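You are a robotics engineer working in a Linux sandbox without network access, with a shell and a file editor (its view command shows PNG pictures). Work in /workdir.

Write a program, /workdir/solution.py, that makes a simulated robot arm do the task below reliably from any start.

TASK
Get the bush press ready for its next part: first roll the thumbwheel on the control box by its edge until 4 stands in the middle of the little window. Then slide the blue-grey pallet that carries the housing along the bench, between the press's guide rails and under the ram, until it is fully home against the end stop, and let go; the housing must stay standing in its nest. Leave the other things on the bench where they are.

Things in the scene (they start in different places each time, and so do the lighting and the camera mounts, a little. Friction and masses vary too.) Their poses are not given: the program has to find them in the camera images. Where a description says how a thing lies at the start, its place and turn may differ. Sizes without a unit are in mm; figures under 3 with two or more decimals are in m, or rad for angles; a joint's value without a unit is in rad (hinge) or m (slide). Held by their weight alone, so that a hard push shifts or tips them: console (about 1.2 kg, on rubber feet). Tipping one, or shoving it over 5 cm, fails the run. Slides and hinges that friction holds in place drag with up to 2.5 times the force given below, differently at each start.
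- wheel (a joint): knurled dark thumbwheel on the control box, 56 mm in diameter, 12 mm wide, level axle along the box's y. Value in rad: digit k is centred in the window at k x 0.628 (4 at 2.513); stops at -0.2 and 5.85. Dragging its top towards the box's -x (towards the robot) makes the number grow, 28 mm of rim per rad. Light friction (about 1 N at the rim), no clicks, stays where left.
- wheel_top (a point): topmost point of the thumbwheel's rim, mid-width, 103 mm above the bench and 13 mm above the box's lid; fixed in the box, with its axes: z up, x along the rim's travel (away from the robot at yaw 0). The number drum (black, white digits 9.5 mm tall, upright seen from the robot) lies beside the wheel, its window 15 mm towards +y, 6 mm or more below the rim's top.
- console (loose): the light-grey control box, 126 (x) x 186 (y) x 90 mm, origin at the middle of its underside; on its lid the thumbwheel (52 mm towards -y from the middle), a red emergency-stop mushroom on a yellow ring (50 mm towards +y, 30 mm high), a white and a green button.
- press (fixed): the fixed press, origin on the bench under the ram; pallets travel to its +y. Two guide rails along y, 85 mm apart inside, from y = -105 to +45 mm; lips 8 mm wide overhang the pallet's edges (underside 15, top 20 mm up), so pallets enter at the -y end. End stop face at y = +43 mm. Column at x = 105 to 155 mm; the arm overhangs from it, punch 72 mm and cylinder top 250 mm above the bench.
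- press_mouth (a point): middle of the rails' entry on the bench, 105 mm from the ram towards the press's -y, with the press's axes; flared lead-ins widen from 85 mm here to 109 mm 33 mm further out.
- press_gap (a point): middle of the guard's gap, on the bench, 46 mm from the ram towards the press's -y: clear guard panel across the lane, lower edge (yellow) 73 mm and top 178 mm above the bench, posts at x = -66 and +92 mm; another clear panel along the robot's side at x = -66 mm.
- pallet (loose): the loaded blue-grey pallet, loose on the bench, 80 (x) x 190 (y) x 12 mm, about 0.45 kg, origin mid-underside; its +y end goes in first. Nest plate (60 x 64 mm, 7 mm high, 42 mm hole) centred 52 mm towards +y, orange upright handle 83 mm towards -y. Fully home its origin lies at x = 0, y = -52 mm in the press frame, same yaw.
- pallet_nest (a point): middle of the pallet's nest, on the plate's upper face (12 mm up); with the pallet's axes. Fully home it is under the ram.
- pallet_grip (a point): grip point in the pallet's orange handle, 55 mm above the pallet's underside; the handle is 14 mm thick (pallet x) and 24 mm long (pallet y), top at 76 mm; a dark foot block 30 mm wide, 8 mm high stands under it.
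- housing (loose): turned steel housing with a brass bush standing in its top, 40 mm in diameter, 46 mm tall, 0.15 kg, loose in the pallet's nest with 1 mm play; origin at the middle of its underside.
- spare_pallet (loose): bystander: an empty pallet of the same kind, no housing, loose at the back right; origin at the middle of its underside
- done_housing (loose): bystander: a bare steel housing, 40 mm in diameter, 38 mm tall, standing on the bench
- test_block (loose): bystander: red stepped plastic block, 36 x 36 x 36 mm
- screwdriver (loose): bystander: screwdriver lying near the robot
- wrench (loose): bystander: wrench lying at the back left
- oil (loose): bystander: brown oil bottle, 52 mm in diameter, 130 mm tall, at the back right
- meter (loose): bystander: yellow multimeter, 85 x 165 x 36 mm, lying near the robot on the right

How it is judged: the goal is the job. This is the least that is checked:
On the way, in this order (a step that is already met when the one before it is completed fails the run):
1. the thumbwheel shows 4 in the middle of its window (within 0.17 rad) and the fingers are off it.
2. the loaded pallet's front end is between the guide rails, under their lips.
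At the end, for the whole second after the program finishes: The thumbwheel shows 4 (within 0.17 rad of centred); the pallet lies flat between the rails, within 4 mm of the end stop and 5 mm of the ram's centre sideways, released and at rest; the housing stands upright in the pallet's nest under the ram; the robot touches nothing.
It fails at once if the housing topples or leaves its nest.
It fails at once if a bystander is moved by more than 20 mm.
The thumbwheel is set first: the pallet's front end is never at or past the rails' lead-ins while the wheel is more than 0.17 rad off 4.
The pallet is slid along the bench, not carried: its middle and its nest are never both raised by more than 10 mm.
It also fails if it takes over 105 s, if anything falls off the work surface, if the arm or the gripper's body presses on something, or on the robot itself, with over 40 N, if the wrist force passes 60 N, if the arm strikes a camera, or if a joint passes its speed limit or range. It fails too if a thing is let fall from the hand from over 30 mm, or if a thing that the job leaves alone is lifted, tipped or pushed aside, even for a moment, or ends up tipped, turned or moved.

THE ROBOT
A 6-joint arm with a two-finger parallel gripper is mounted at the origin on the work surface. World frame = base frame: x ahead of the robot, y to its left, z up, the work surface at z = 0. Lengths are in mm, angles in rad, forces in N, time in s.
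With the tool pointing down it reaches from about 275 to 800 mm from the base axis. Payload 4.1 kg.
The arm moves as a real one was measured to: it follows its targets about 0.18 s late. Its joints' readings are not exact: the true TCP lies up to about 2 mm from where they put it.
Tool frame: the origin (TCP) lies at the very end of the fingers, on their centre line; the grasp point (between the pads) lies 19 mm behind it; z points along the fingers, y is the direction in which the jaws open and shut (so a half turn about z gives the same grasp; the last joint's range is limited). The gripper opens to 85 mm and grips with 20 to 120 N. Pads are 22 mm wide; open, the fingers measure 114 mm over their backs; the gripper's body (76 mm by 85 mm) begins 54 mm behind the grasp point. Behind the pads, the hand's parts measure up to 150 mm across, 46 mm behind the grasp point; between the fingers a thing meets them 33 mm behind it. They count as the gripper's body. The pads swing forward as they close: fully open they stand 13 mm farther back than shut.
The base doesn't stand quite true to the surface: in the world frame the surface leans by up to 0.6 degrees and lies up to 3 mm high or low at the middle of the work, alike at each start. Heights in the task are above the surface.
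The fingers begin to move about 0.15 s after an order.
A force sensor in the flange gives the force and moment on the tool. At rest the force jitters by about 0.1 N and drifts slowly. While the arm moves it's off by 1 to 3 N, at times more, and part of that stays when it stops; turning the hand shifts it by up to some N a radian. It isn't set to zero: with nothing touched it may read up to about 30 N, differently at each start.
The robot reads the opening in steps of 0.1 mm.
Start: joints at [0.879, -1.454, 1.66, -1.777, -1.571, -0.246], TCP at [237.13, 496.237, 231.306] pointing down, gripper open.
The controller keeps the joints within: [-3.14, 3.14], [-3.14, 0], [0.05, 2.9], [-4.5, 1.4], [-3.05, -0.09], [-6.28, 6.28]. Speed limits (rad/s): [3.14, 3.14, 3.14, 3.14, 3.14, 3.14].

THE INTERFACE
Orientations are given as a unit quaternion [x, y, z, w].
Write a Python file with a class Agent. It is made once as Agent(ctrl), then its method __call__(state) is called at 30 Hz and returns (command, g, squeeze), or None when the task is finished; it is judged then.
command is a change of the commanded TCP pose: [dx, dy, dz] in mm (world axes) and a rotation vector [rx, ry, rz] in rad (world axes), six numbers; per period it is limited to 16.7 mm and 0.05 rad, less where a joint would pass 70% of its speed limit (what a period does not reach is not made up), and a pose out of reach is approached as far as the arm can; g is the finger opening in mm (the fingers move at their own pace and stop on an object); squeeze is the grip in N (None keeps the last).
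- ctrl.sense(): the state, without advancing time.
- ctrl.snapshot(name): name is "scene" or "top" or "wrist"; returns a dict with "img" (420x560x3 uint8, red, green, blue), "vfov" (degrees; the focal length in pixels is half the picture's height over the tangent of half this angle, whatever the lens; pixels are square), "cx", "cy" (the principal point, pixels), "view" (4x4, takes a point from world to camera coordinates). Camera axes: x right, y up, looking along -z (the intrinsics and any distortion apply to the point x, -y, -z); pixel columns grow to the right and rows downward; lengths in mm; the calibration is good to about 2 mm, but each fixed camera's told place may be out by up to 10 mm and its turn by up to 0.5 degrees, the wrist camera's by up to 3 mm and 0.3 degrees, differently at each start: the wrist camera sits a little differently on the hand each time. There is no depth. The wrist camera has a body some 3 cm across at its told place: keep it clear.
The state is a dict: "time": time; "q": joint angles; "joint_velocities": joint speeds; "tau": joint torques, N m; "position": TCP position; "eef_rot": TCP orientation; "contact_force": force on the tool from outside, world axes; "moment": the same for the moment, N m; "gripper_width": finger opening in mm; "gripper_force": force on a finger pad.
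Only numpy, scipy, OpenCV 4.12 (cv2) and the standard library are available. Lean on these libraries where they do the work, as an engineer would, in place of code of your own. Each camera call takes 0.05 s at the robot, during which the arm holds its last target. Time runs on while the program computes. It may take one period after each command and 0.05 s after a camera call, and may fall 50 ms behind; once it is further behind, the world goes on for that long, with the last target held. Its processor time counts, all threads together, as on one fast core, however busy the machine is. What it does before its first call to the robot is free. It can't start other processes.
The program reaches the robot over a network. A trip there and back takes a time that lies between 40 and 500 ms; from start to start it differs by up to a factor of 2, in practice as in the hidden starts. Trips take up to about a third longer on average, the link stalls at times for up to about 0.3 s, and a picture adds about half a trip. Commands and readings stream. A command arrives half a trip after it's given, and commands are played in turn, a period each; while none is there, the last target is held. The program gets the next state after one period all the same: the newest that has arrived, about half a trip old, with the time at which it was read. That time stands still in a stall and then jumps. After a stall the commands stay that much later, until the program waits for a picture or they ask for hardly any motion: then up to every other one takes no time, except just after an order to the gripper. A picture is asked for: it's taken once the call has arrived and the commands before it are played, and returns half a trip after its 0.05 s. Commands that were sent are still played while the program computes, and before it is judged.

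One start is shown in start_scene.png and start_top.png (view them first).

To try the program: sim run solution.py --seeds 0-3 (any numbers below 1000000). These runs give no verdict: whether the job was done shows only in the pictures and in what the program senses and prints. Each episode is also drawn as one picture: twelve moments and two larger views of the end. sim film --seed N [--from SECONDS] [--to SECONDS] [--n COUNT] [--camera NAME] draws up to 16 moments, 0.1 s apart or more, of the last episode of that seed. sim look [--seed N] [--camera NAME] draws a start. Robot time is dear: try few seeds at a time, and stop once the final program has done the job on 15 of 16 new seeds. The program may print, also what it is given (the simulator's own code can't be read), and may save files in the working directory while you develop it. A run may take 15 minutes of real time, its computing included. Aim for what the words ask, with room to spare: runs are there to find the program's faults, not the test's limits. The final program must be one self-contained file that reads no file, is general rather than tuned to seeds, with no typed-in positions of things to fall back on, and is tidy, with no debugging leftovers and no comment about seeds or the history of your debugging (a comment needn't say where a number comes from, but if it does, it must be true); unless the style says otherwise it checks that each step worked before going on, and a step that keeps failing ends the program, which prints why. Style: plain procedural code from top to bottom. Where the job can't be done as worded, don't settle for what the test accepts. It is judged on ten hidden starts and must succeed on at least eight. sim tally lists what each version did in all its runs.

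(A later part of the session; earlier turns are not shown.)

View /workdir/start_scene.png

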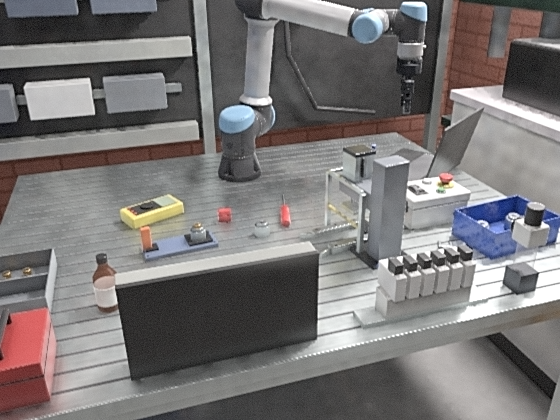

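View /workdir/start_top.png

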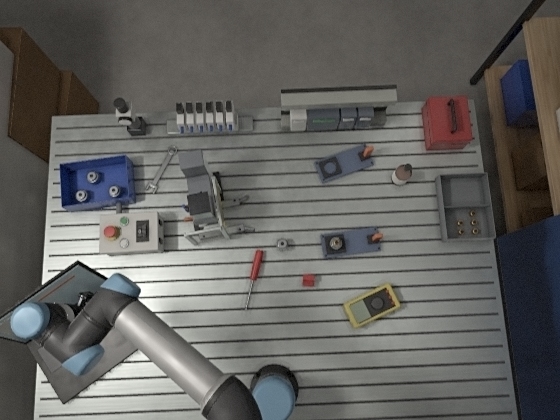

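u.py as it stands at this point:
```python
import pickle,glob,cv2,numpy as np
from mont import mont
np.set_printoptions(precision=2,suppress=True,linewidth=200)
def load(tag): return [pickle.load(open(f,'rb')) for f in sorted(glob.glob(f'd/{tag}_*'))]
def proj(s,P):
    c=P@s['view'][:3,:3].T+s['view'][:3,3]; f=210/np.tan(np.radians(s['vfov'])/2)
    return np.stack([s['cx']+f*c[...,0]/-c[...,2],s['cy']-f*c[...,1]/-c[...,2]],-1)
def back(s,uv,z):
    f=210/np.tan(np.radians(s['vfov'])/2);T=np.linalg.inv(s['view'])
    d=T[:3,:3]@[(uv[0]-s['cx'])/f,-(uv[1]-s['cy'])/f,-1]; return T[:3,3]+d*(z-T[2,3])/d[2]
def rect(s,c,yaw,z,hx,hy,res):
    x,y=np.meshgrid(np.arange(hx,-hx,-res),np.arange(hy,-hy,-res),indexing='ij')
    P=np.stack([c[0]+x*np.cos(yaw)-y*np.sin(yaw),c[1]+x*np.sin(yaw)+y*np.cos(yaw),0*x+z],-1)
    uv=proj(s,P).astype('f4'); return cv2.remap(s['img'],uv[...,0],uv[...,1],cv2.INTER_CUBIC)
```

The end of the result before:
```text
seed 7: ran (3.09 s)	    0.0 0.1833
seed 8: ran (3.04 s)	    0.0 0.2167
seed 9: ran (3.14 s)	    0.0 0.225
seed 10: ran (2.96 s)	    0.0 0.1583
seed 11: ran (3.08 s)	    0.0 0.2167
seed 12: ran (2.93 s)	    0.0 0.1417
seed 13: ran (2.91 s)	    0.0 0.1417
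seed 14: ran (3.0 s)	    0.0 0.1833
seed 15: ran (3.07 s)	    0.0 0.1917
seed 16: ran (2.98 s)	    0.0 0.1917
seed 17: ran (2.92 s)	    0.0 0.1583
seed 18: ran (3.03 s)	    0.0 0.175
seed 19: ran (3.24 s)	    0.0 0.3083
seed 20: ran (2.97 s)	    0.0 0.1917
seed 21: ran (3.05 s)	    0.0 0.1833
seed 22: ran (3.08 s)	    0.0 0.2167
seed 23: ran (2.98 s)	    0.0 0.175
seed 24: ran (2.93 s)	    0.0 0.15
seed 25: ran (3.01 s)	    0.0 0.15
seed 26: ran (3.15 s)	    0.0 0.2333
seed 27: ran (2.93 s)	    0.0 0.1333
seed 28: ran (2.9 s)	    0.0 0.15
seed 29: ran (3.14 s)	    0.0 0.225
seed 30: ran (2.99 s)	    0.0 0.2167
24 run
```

```bash
cd /workdir; cat > solution.py <<'E'
"""Roll the thumbwheel to 4, then slide the loaded pallet home under the press.

Lengths are in mm, angles in rad, forces in N. A pose is (x, y, z, yaw), for things and for
the tool alike: the tool always points straight down and its yaw is that of its x axis, the
side on which the wrist camera sits.
"""
from types import SimpleNamespace

import cv2
import numpy as np
from scipy.optimize import minimize
from scipy.spatial.transform import Rotation

RATE = 30
QUARTER = np.pi / 2
TRAVEL_Z = 300          # fingertips clear the press
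CAMERA_SIDE = 23        # the wrist camera's offset along the tool's y

# Console frame, with its origin moved to the bench under the wheel.
RIM_TOP, RIM_RADIUS = 103, 28
WINDOW_Y, DRUM_TOP, DRUM_RADIUS = 15, 95, 19.7
MUSHROOM = (0, 102, 120)
DIGIT_PITCH = 0.628
WHEEL_GOAL, WHEEL_TOLERANCE = 4 * DIGIT_PITCH, 0.05
MAX_STROKE = 18
RIM_SQUASH = 0.8        # ordered this far into the rim, the fingertips press with about 8 N

# Pallet frame.
PALLET_HALF = np.array([40, 95])
HANDLE_Y, NEST_Y = -83, 52
GRIP_Z, GRIP_OPENING, HANDLE_THICKNESS = 42, 36, 14

# Press frame: y of the pallet's origin in front of the lead-ins, and fully home.
ENTRY_Y, HOME_Y = -245, -52


class StepFailed(Exception):
    """A step did not work; the message says why."""


# ---------------------------------------------------------------- geometry and pictures

def place(pose, points):
    """Points (N, 3) of a thing in the world, for one pose (4,) or many (M, 4)."""
    pose, points = np.asarray(pose, float)[..., None, :], np.asarray(points, float)
    c, s = np.cos(pose[..., 3]), np.sin(pose[..., 3])
    x, y, z = points.T
    return np.stack([pose[..., 0] + c * x - s * y, pose[..., 1] + s * x + c * y, pose[..., 2] + z], -1)


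def compose(pose, x=0.0, y=0.0, z=0.0, yaw=0.0):
    """A pose given in a thing's frame, in the world."""
    return np.append(place(pose, [[x, y, z]])[0], pose[3] + yaw)


def relative(frame, pose):
    """A world pose in a thing's frame."""
    return compose([0, 0, 0, -frame[3]], *(pose[:3] - frame[:3]), pose[3])


def grid(*axes):
    """All combinations of the axes' values, one per row."""
    return np.stack(np.meshgrid(*axes, indexing="ij"), -1).reshape(-1, len(axes))


def focal(shot):
    return shot["img"].shape[0] / 2 / np.tan(np.radians(shot["vfov"]) / 2)


def project(shot, points):
    cam = points @ shot["view"][:3, :3].T + shot["view"][:3, 3]
    return cam[..., :2] / cam[..., 2:] * focal(shot) * [-1, 1] + [shot["cx"], shot["cy"]]


def backproject(shot, pixels, z):
    """Where the rays through the pixels (N, 2) meet the height z."""
    to_world = np.linalg.inv(shot["view"])
    xy = (np.asarray(pixels, float).reshape(-1, 2) - [shot["cx"], shot["cy"]]) / focal(shot) * [1, -1]
    rays = np.column_stack([xy, -np.ones(len(xy))]) @ to_world[:3, :3].T
    return to_world[:3, 3] + rays * (z - to_world[2, 3]) / rays[:, 2:]


def sample(shot, channel, points):
    """A channel's values at world points (M, N, 3)."""
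    pixels = project(shot, points).astype(np.float32)
    return cv2.remap(channel, pixels, None, cv2.INTER_LINEAR, borderMode=cv2.BORDER_REPLICATE)


def add_channels(shot):
    """Add log brightness and colour channels, the latter balanced so that grey is zero."""
    r, g, b = cv2.split(np.log(cv2.GaussianBlur(shot["img"].astype(np.float32), (0, 0), 0.8) + 15))
    shot["light"] = (r + g + b) / 3
    lit = shot["light"] > np.median(shot["light"])
    for name, channel in (("red", r - g), ("blue", b - r), ("yellow", (r + g) / 2 - b)):
        shot[name] = channel - np.median(channel[lit])
    return shot


def blobs(mask, min_area):
    """The pixels (N, 2) of each connected part of a mask."""
    count, labels, stats, _ = cv2.connectedComponentsWithStats(mask.astype(np.uint8))
    return [cv2.findNonZero((labels == i).astype(np.uint8))[:, 0]
            for i in range(1, count) if stats[i, cv2.CC_STAT_AREA] >= min_area]


# ---------------------------------------------------------------- edge models
# A model is an array (edges, 8, 2, 3): for each short edge 8 points, each with its normal.
# The normals point to the side where the channel is higher, where that is known.

def line(start, end, normal, parts=1):
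    points = np.linspace(start, end, 8 * parts + 2)[1:-1]
    return np.stack([points, np.broadcast_to(normal, points.shape)], 1).reshape(parts, 8, 2, 3)


def circle(centre, radius):
    angles = np.arange(8) * np.pi / 4
    normals = np.column_stack([np.cos(angles), np.sin(angles), np.zeros(8)])
    return np.stack([centre + radius * normals, normals], 1)[None]


def rectangle(y, z, half_x, half_y, outwards, parts):
    edges = []
    for s in (-1, 1):
        edges.append(line((s * half_x, y - half_y, z), (s * half_x, y + half_y, z), (s * outwards, 0, 0), parts))
        edges.append(line((-half_x, y + s * half_y, z), (half_x, y + s * half_y, z), (0, s * outwards, 0), parts))
    return np.concatenate(edges)


BEZEL = rectangle(7.5, 91, 35, 20, 1, 2)
PLATE = rectangle(0, 12, *PALLET_HALF, -1, 3)
BOLTS = np.concatenate([circle((x, y, 21), 3.7) for x in (-50, 50) for y in (-90, -30)])
LIPS = np.concatenate([line((x, -105, 20), (x, -15, 20), (1, 0, 0), 3) for x in (-57, -34.5, 34.5, 57)]
                      + [line((s * 34.5, -105, 20), (s * 57, -105, 20), (0, 1, 0)) for s in (-1, 1)])
RAILS = np.concatenate([BOLTS] * 4 + [LIPS])
# The shut fingers' sides as the wrist camera sees them: two grey plates with a dark slit between.
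FINGERS = np.concatenate([line((7, s * 1.6, 3), (7, s * 1.6, 33), (0, s, 0), 3) for s in (-1, 1)]
                         + [line((7, s * 6.7, 15), (7, s * 6.7, 33), (0, -s, 0)) for s in (-1, 1)]
                         + [line((7, s * 2, 35.5), (7, s * 6.5, 35.5), (0, 0, -1)) for s in (-1, 1)])


def edge_strengths(shot, channel, model, poses, reach, signed=True):
    """How well each edge shows (-1 to 1) in each pose (M, 4), looking `reach` to either side."""
    points, normals = model[:, :, 0].reshape(-1, 3), model[:, :, 1].reshape(-1, 3)
    step = (sample(shot, shot[channel], place(poses, points + reach * normals))
            - sample(shot, shot[channel], place(poses, points - reach * normals)))
    strengths = (step / (np.abs(step) + 0.12)).reshape(len(poses), len(model), -1).mean(2)
    return strengths if signed else np.abs(strengths)


def fit(shot, channel, model, guess, searches, free_z=False, signed=True):
    """Pose and score of a model: grid searches (span, step, yaw span, yaw step), then a polish."""
    def scores(poses, reach):
        return edge_strengths(shot, channel, model, poses, reach, signed).mean(1)

    def steps(span, step):
        return np.arange(-span, span + step / 2, step)

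    pose = np.array(guess, float)
    centre = place(pose, model[:, :, 0].reshape(-1, 3)).mean(0)
    pixel = np.linalg.norm(centre - np.linalg.inv(shot["view"])[:3, 3]) / focal(shot)
    for span, step, yaw_span, yaw_step in searches:
        poses = pose + grid(steps(span, step), steps(span, step), [0], steps(yaw_span, yaw_step))
        pose = poses[scores(poses, max(step, 1.5 * pixel)).argmax()]
    axes = np.diag([step, step, 3, yaw_step])[[True, True, free_z, yaw_span > 0]]
    simplex = np.vstack([np.zeros(len(axes)), np.eye(len(axes))])
    best = minimize(lambda u: -scores((pose + u @ axes)[None], 1.3 * pixel)[0], simplex[0], method="Nelder-Mead",
                    options={"initial_simplex": simplex, "xatol": 0.03, "fatol": 1e-3})
    return pose + best.x @ axes, -best.fun


# ---------------------------------------------------------------- finding things

def fit_around_red_spots(top, channel, model, spot, yaws):
    """Fits (pose, score) of a thing that has something red or orange at the point `spot`."""
    fits = []
    for pixels in blobs(top["red"] > 0.2, 20):
        if len(pixels) < 400:
            at = backproject(top, pixels.mean(0), spot[2])[0]
            poses = np.array([compose([*at, yaw], *-np.array(spot)) for yaw in yaws])
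            scores = edge_strengths(top, channel, model, poses, 9).mean(1)
            if scores.max() > 0.2:
                fits.append(fit(top, channel, model, poses[scores.argmax()], [(12, 3, 0.12, 0.04)]))
    return fits


def find_console(top):
    """The console from above: the dark bezel beside the red mushroom."""
    fits = fit_around_red_spots(top, "light", BEZEL, MUSHROOM, np.arange(-1.2, 1.2, 0.06))
    pose, score = max(fits, key=lambda f: f[1], default=(None, 0))
    return pose if score > 0.6 else None


def find_pallet(top):
    """The loaded pallet from above: of the blue plates with a handle, the least blue in its nest."""
    fits = fit_around_red_spots(top, "blue", PLATE, (0, HANDLE_Y, 55), np.arange(-1.6, 1.6, 0.05))
    poses = np.array([pose for pose, score in fits if score > 0.2])
    if not len(poses):
        return None
    offsets = np.arange(-9, 10, 3)
    nest = sample(top, top["blue"], place(poses, grid(offsets, NEST_Y + offsets, [25]))).mean(1)
    deck = sample(top, top["blue"], place(poses, grid(offsets, offsets - 25, [12]))).mean(1)
    loaded = np.argmin(nest / deck)
    return poses[loaded] if nest[loaded] < 0.4 * deck[loaded] else None


def find_guard(shot):
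    """The press, roughly, from the yellow lower edge of its guard."""
    mask = cv2.morphologyEx((shot["yellow"] > 0.15).astype(np.uint8), cv2.MORPH_CLOSE, np.ones((3, 9), np.uint8))
    for pixels in blobs(mask, 100):
        points = backproject(shot, pixels, 77)[:, :2]
        along = np.linalg.svd(points - points.mean(0), full_matrices=False)[2][0]
        along *= np.sign(along[0])
        run, across = (points - points.mean(0)) @ along, (points - points.mean(0)) @ [-along[1], along[0]]
        if 125 < np.ptp(run) < 170 and across.std() < 5 and along[0] > 0.7:
            middle = points.mean(0) + along * (run.min() + run.max()) / 2
            return compose([*middle, 0, np.arctan2(along[1], along[0])], -13, 46)
    return None


def drum_pictures(xs, ys, angles):
    """What the window shows at each wheel angle: seven-segment digits, white on black."""
    segments = {"a": (0, 4, 3.4, .9), "b": (-2.5, 2, .9, 2.9), "c": (-2.5, -2, .9, 2.9), "d": (0, -4, 3.4, .9),
                "e": (2.5, -2, .9, 2.9), "f": (2.5, 2, .9, 2.9), "g": (0, 0, 3.4, .9)}
    font = "abcdef bc abdeg abcdg bcfg acdfg acdefg abc abcdefg abcdfg".split()
    around = np.arange(0, 2 * np.pi, 0.005)
    band = np.zeros((len(around), len(ys)), np.float32)
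    for digit, names in enumerate(font):
        arc = ((around - digit * DIGIT_PITCH + np.pi) % (2 * np.pi) - np.pi) * DRUM_RADIUS
        for y, x, half_y, half_x in (segments[name] for name in names):
            band[np.ix_(np.abs(arc - x) < half_x, np.abs(ys - y) < half_y)] = 1
    rows = np.round((angles[:, None] + np.arcsin(xs / DRUM_RADIUS)) / 0.005).astype(int) % len(around)
    return cv2.GaussianBlur(band, (0, 0), sigmaX=1.2, sigmaY=3.5)[rows]


WINDOW_XS = np.arange(-6, 6.1, 0.3)
WHEEL_ANGLES = np.arange(-0.25, 5.9, 0.01)
DRUM_PICTURES = drum_pictures(WINDOW_XS, np.arange(-4.2, 4.3, 0.3), WHEEL_ANGLES)


def read_window(shot, console):
    """The wheel's angle, its match (up to 1), and the best match of any other digit."""
    ys = WINDOW_Y + np.arange(-5.7, 5.8, 0.3)
    points = place(console, grid(WINDOW_XS, ys, [DRUM_TOP])).reshape(len(WINDOW_XS), len(ys), 3)
    window = sample(shot, np.exp(shot["light"]), points)
    matches = np.array([cv2.matchTemplate(window, picture, cv2.TM_CCOEFF_NORMED).max() for picture in DRUM_PICTURES])
    angle = WHEEL_ANGLES[matches.argmax()]
    return angle, matches.max(), matches[np.abs(WHEEL_ANGLES - angle) > 0.3].max()
E
cat > t1.py <<'E'
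from u import load,mont,np,cv2
import solution as S,time
def draw(shot,model,pose,im=None,col=(0,255,0),k=1):
    im=shot['img'].copy() if im is None else im
    if pose is not None:
        for p in S.project(shot,S.place(pose,model[:,:,0].reshape(-1,3))): cv2.circle(im,tuple(np.round((p+.5)*k-.5).astype(int)),0,col,-1)
    return im
if __name__=='__main__':
  I=[];J=[]
  for sh,_ in load('e3'):
    t=S.add_channels(sh[0]);t0=time.time()
    c=S.find_console(t);p=S.find_pallet(t);t0=time.time()-t0
    print(c,p,np.sort([f[1] for f in S.fit_around_red_spots(t, "light", S.BEZEL, S.MUSHROOM, np.arange(-1.2, 1.2, 0.06))]),np.sort([f[1] for f in S.fit_around_red_spots(t, "blue", S.PLATE, (0, S.HANDLE_Y, 55), np.arange(-1.6, 1.6, 0.05))]),round(t0,2),end=' ')
    I.append(draw(t,S.PLATE,p,draw(t,S.BEZEL,c))[100:330,80:480])
    w=S.add_channels(sh[1]);st=w['st'];R=S.Rotation.from_quat(st['eef_rot']).as_matrix()
    tool=np.r_[st['position'],np.arctan2(R[1,0],R[0,0])]
    f,sc=S.fit(w,'light',S.FINGERS,tool,[(6,.75,0,1)])
    print(S.relative(tool,f)[:2],round(sc,2))
    J.append(draw(w,S.FINGERS,f,cv2.resize(w['img'],None,fx=3,fy=3),k=3)[720:1020,480:780])
  mont(I,'m1.png',4);mont(J,'m2.png',6)
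  sh=load('e2')[0][0]
  for k in [1,4,5,6,7,8,9,10,11]:
    w=S.add_channels(sh[k]);c,sc=S.fit(w,'light',S.BEZEL,[416,300,0,-.13],[(6,1.5,.04,.02)]);t0=time.time()
    print(c,sc,np.array(S.read_window(w,c))/[.628,1,1],time.time()-t0)
  for w in [x[0][3] for x in load('e1')]+[sh[2]]:
    S.add_channels(w);c,sc=S.fit(w,'light',S.BEZEL,[416,300,0,-.13] if w['cmd'][2]<150 or w is not None and w['img'].mean()>100 else [459,345,0,.1],[(24,3,.16,.04),(3,1,.03,.015)],True);print(c,sc,np.array(S.read_window(w,c))/[.628,1,1])
  for w in [x[0][k] for x in load('e1') for k in (5,6)]+sh[12:16]:
    S.add_channels(w);g=S.find_guard(w);print(g,end=' ')
    if g is not None: p,sc=S.fit(w,'light',S.RAILS,g,[(15,1.5,.05,.017)],True,False);print(p,sc,S.relative(p,g),S.edge_strengths(w,'light',S.BOLTS,p[None],1.5))
E
python3 t1.py
```

View /workdir/m1.png

View /workdir/m2.png

```text
[511.37 371.19   0.     0.15] [ 622.75 -228.82    0.      0.1 ] [0.25 0.26 0.26 0.27 0.28 0.28 0.29 0.37 0.49 0.85] [0.31 0.32] 0.12 [0.9  1.65] 0.83
[482.83 288.66   0.    -0.16] [ 564.2  -361.38    0.     -0.2 ] [0.25 0.26 0.27 0.33 0.55 0.88] [0.23 0.29 0.33] 0.09 [0.4  1.47] 0.79
[514.72 418.3    0.     0.29] [ 475.82 -374.12    0.     -0.14] [0.25 0.25 0.26 0.26 0.32 0.36 0.36 0.4  0.43 0.45 0.47 0.57 0.87] [0.24 0.31 0.34] 0.16 [0.91 0.94] 0.55
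[497.2  216.48   0.    -0.19] [ 566.17 -191.64    0.     -0.4 ] [0.22 0.23 0.29 0.29 0.46 0.47 0.53 0.87] [0.32 0.36] 0.1 [ 0.97 -0.99] 0.62
[388.07 281.62   0.    -0.4 ] [ 579.72 -394.18    0.     -0.53] [0.28 0.28 0.28 0.3  0.3  0.33 0.42 0.77] [0.21 0.27 0.32 0.46] 0.12 [ 0.56 -1.1 ] 0.61
[504.45 289.4   -0.    -0.27] [ 628.29 -168.56    0.     -0.37] [0.26 0.27 0.28 0.3  0.6  0.86] [0.29 0.34] 0.08 [1.87 0.63] 0.79
[507.85 345.58   0.    -0.04] [ 594.05 -167.21    0.      0.1 ] [0.26 0.26 0.26 0.27 0.27 0.86] [0.23] 0.07 [ 0.19 -0.47] 0.7
[377.93 225.84   0.    -0.2 ] [ 408.81 -199.24    0.      0.23] [0.27 0.37 0.48 0.49 0.58 0.88] [0.31 0.34] 0.08 [-0.34 -0.77] 0.81
[475.01 315.74   0.     0.05] [ 412.88 -269.42    0.     -0.34] [0.19 0.2  0.24 0.26 0.27 0.29 0.3  0.36 0.42 0.48 0.51 0.84] [0.28 0.29] 0.14 [2.26 0.83] 0.59
[425.18 262.84   0.     0.29] [ 481.67 -407.62    0.     -0.6 ] [0.18 0.22 0.22 0.3  0.31 0.32 0.4  0.46 0.6  0.88] [0.29 0.33] 0.12 [-0.59  0.95] 0.73
[446.71 346.19   0.     0.13] [ 437.9  -319.89    0.      0.06] [0.24 0.24 0.28 0.3  0.32 0.36 0.87] [0.31 0.32] 0.09 [-0.87 -0.03] 0.8
[494.93 354.42   0.     0.13] None [0.19 0.22 0.28 0.36 0.44 0.85] [0.29] 0.07 [1.27 3.29] 0.76
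[422.91 307.98   0.     0.04] [ 517.01 -189.98    0.      0.38] [0.23 0.27 0.28 0.28 0.29 0.34 0.53 0.86] [0.29 0.3 ] 0.1 [ 0.49 -1.34] 0.36
[425.61 270.79   0.    -0.15] [ 438.25 -401.83    0.     -0.12] [0.22 0.24 0.31 0.38 0.38 0.4  0.42 0.49 0.54 0.83] [0.3  0.38] 0.13 [ 0.82 -0.5 ] 0.5
[520.64 290.44   0.     0.07] [ 474.66 -256.69    0.     -0.4 ] [0.21 0.24 0.28 0.3  0.32 0.88] [0.31 0.35] 0.09 [1.61 0.08] 0.66
[516.26 393.2    0.     0.05] [ 580.01 -230.95    0.     -0.22] [0.22 0.24 0.28 0.28 0.55 0.86] [0.27 0.31] 0.09 [1.26 1.55] 0.64
[382.35 254.96   0.    -0.11] [ 507.05 -169.44    0.      0.68] [0.22 0.23 0.26 0.27 0.27 0.83] [0.31 0.32] 0.08 [4.37 1.69] 0.31
[396.55 244.21   0.    -0.21] [ 585.2  -358.36    0.     -0.35] [0.23 0.26 0.27 0.27 0.36 0.4  0.4  0.4  0.46 0.87] [0.27] 0.11 [-0.15  0.3 ] 0.77
[480.63 325.63   0.     0.22] None [0.28 0.42 0.46 0.83] [] 0.04 [0.19 2.15] 0.76
[433.78 379.68   0.    -0.19] [ 493.93 -268.5     0.      0.25] [0.2  0.26 0.3  0.43 0.87] [0.3  0.33] 0.07 [-0.85  0.84] 0.83
[488.93 346.04   0.     0.29] None [0.23 0.25 0.25 0.37 0.47 0.58 0.86] [0.23 0.27 0.29] 0.1 [3.96 1.27] 0.74
[502.83 282.48   0.    -0.31] [ 565.58 -194.59    0.      0.59] [0.27 0.32 0.35 0.38 0.4  0.45 0.87] [0.26 0.31] 0.09 [ 2.84 -2.01] 0.68
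[386.67 176.29   0.    -0.32] [ 582.79 -150.9     0.      0.92] [0.27 0.27 0.28 0.28 0.29 0.32 0.35 0.41 0.5  0.53 0.54 0.57 0.61 0.87] [0.33 0.34] 0.16 [-1.73 -0.17] 0.33
[370.77 293.47   0.    -0.07] [ 505.   -384.53    0.      0.28] [0.3  0.38 0.4  0.42 0.59 0.85] [0.27 0.34] 0.08 [ 0.82 -0.27] 0.81
[415.82 300.69   0.    -0.14] 0.6242326498031616 [0.75 0.95 0.93] 0.13190054893493652
[415.69 300.78   0.    -0.13] 0.6243075728416443 [-0.03  0.97  0.85] 0.12900757789611816
[415.79 300.76   0.    -0.14] 0.6226804256439209 [0.84 0.93 0.79] 0.12907624244689941
[415.77 300.79   0.    -0.13] 0.6224085092544556 [1.69 0.93 0.64] 0.12835311889648438
[415.75 300.78   0.    -0.13] 0.6244049072265625 [2.55 0.93 0.89] 0.12917613983154297
[415.78 300.79   0.    -0.13] 0.6234003901481628 [3.41 0.95 0.79] 0.12853693962097168
[415.81 300.77   0.    -0.13] 0.6228926181793213 [4.27 0.93 0.82] 0.12784075736999512
[415.81 300.76   0.    -0.13] 0.622981607913971 [5.11 0.94 0.88] 0.12953829765319824
[415.8  300.73   0.    -0.14] 0.6231125593185425 [5.97 0.96 0.9 ] 0.12868237495422363
[418.63 309.78   2.63   0.01] 0.30728474259376526 [6.21 0.48 0.45]
[415.91 300.56   0.28  -0.13] 0.8448656797409058 [0.75 0.96 0.95]
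[415.47 302.01  -3.01  -0.14] 0.6342647075653076 [0.88 0.92 0.77]
[597.04  73.58   0.     0.17] [591.93  74.37  -3.24   0.19] 0.488613098859787 [ 4.86 -1.74  3.24 -0.02] [[ 0.74  0.09  0.72 -0.33]]
None [506.18 100.04   0.    -0.17] [507.78 100.92  -1.98  -0.17] 0.5653228163719177 [-1.42 -1.14  1.98  0.  ] [[0.8  0.71 0.75 0.58]]
None [506.18 100.14   0.    -0.17] [507.47 101.12  -0.4   -0.17] 0.5431108474731445 [-1.11 -1.18  0.4  -0.  ] [[0.8  0.68 0.78 0.33]]
[508.24 100.16   0.    -0.17] [506.89 100.83   0.85  -0.15] 0.5528837442398071 [ 1.43 -0.46 -0.85 -0.02] [[0.82 0.66 0.78 0.43]]
[503.58 100.5    0.    -0.17] [507.52 101.32  -1.52  -0.17] 0.6572780013084412 [-3.74 -1.47  1.52 -0.01] [[0.83 0.8  0.83 0.81]]
None
```

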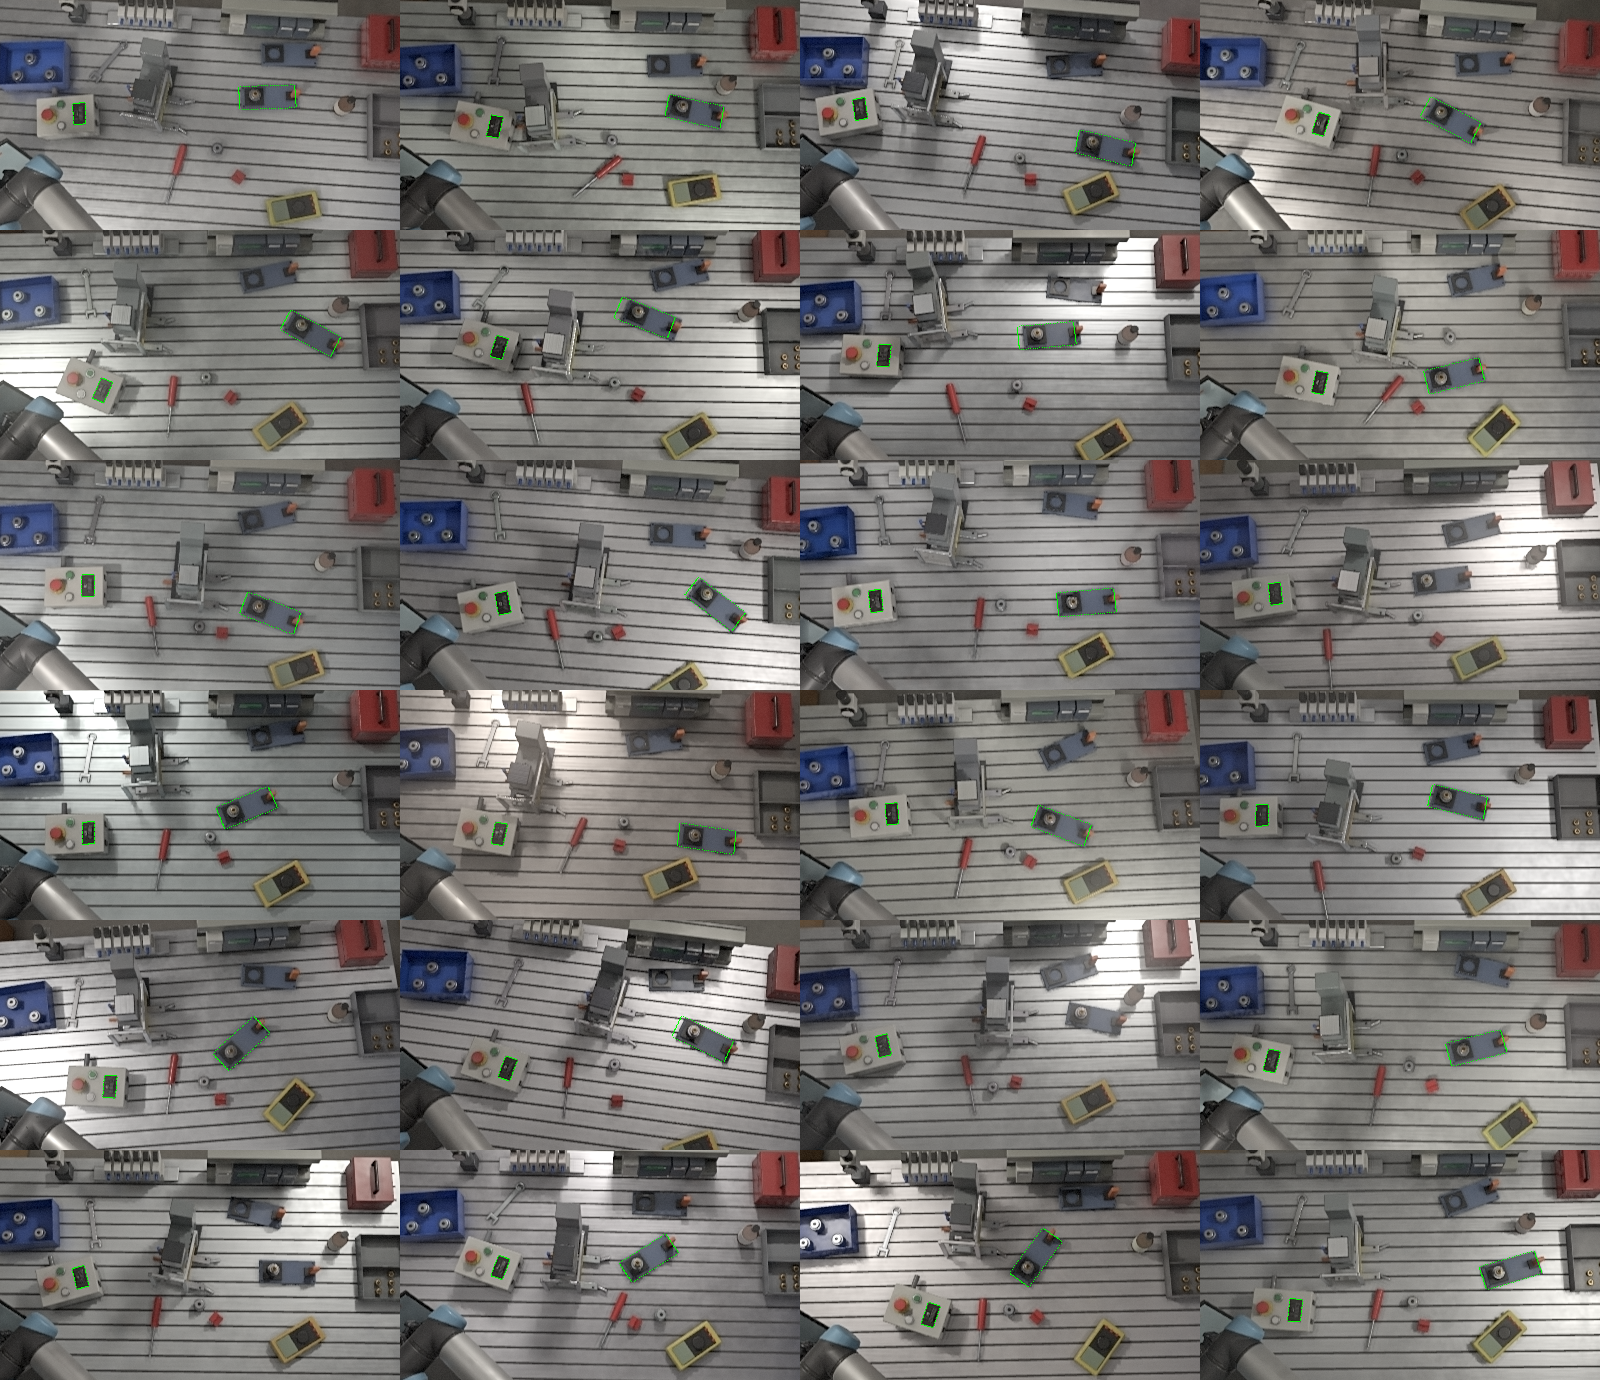

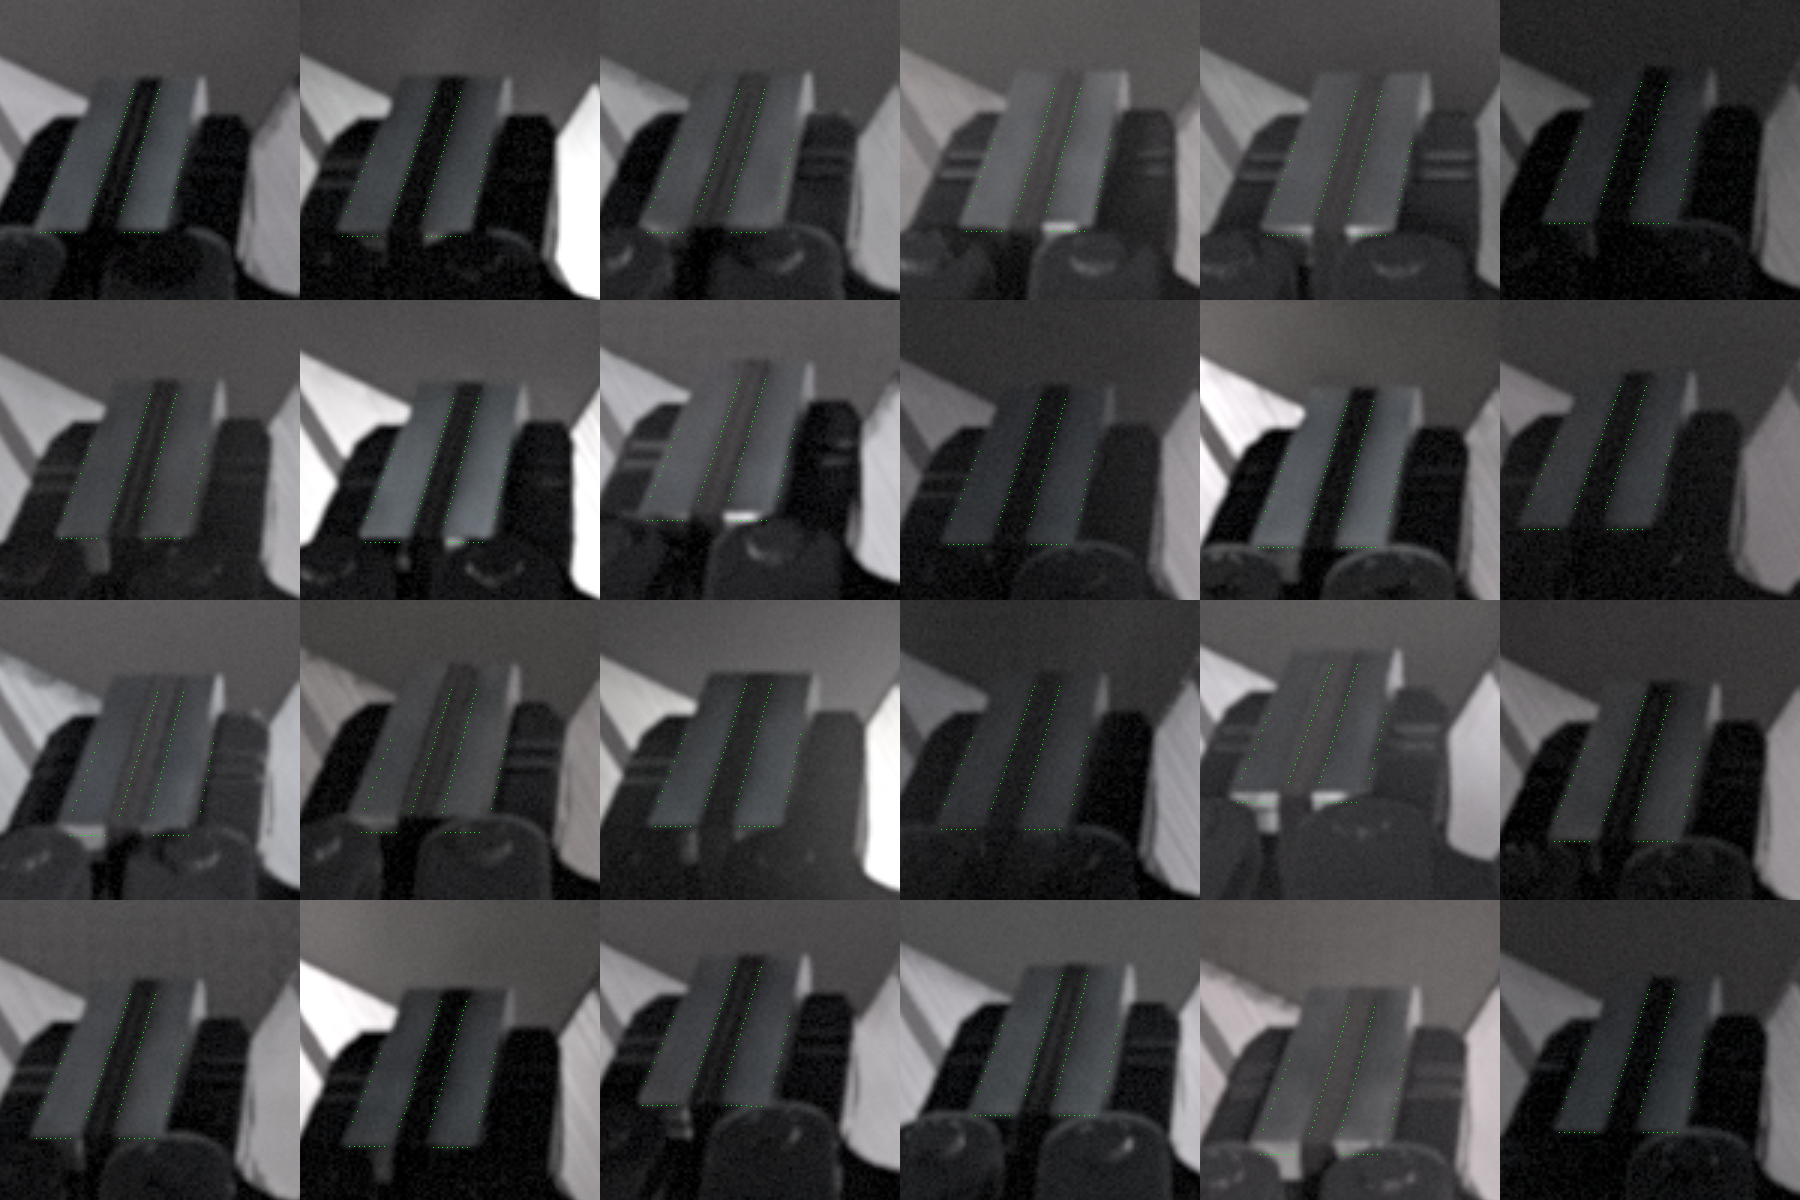

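```bash
cd /workdir; cat > t2.py <<'E'
from u import load,mont,np,cv2
import solution as S
D=load('e3');I=[]
def ringmap(L,r):
    c=L; out=np.full(L.shape,9,'f4')
    for a in np.arange(12)*np.pi/6:
        out=np.minimum(out,cv2.warpAffine(L,np.float32([[1,0,r*np.cos(a)],[0,1,r*np.sin(a)]]),L.shape[::-1])-L)
    return out
for k in [6,11,17,18,20,12,13,2]:
    t=S.add_channels(D[k][0][0])
    g=lambda x:np.dstack([np.clip(x,0,255).astype('u1')]*3)
    L=np.log(t['img'].mean(2).astype('f4')+15)
    for im in [t['img'],g(128+t['blue']*500),g(128+t['red']*500),g(ringmap(L,3)*500)]: I.append(im[100:330,170:500])
mont([cv2.resize(i,None,fx=1.3,fy=1.3) for i in I],'m1.png',4)
E
python3 t2.py
```

View /workdir/m1.png

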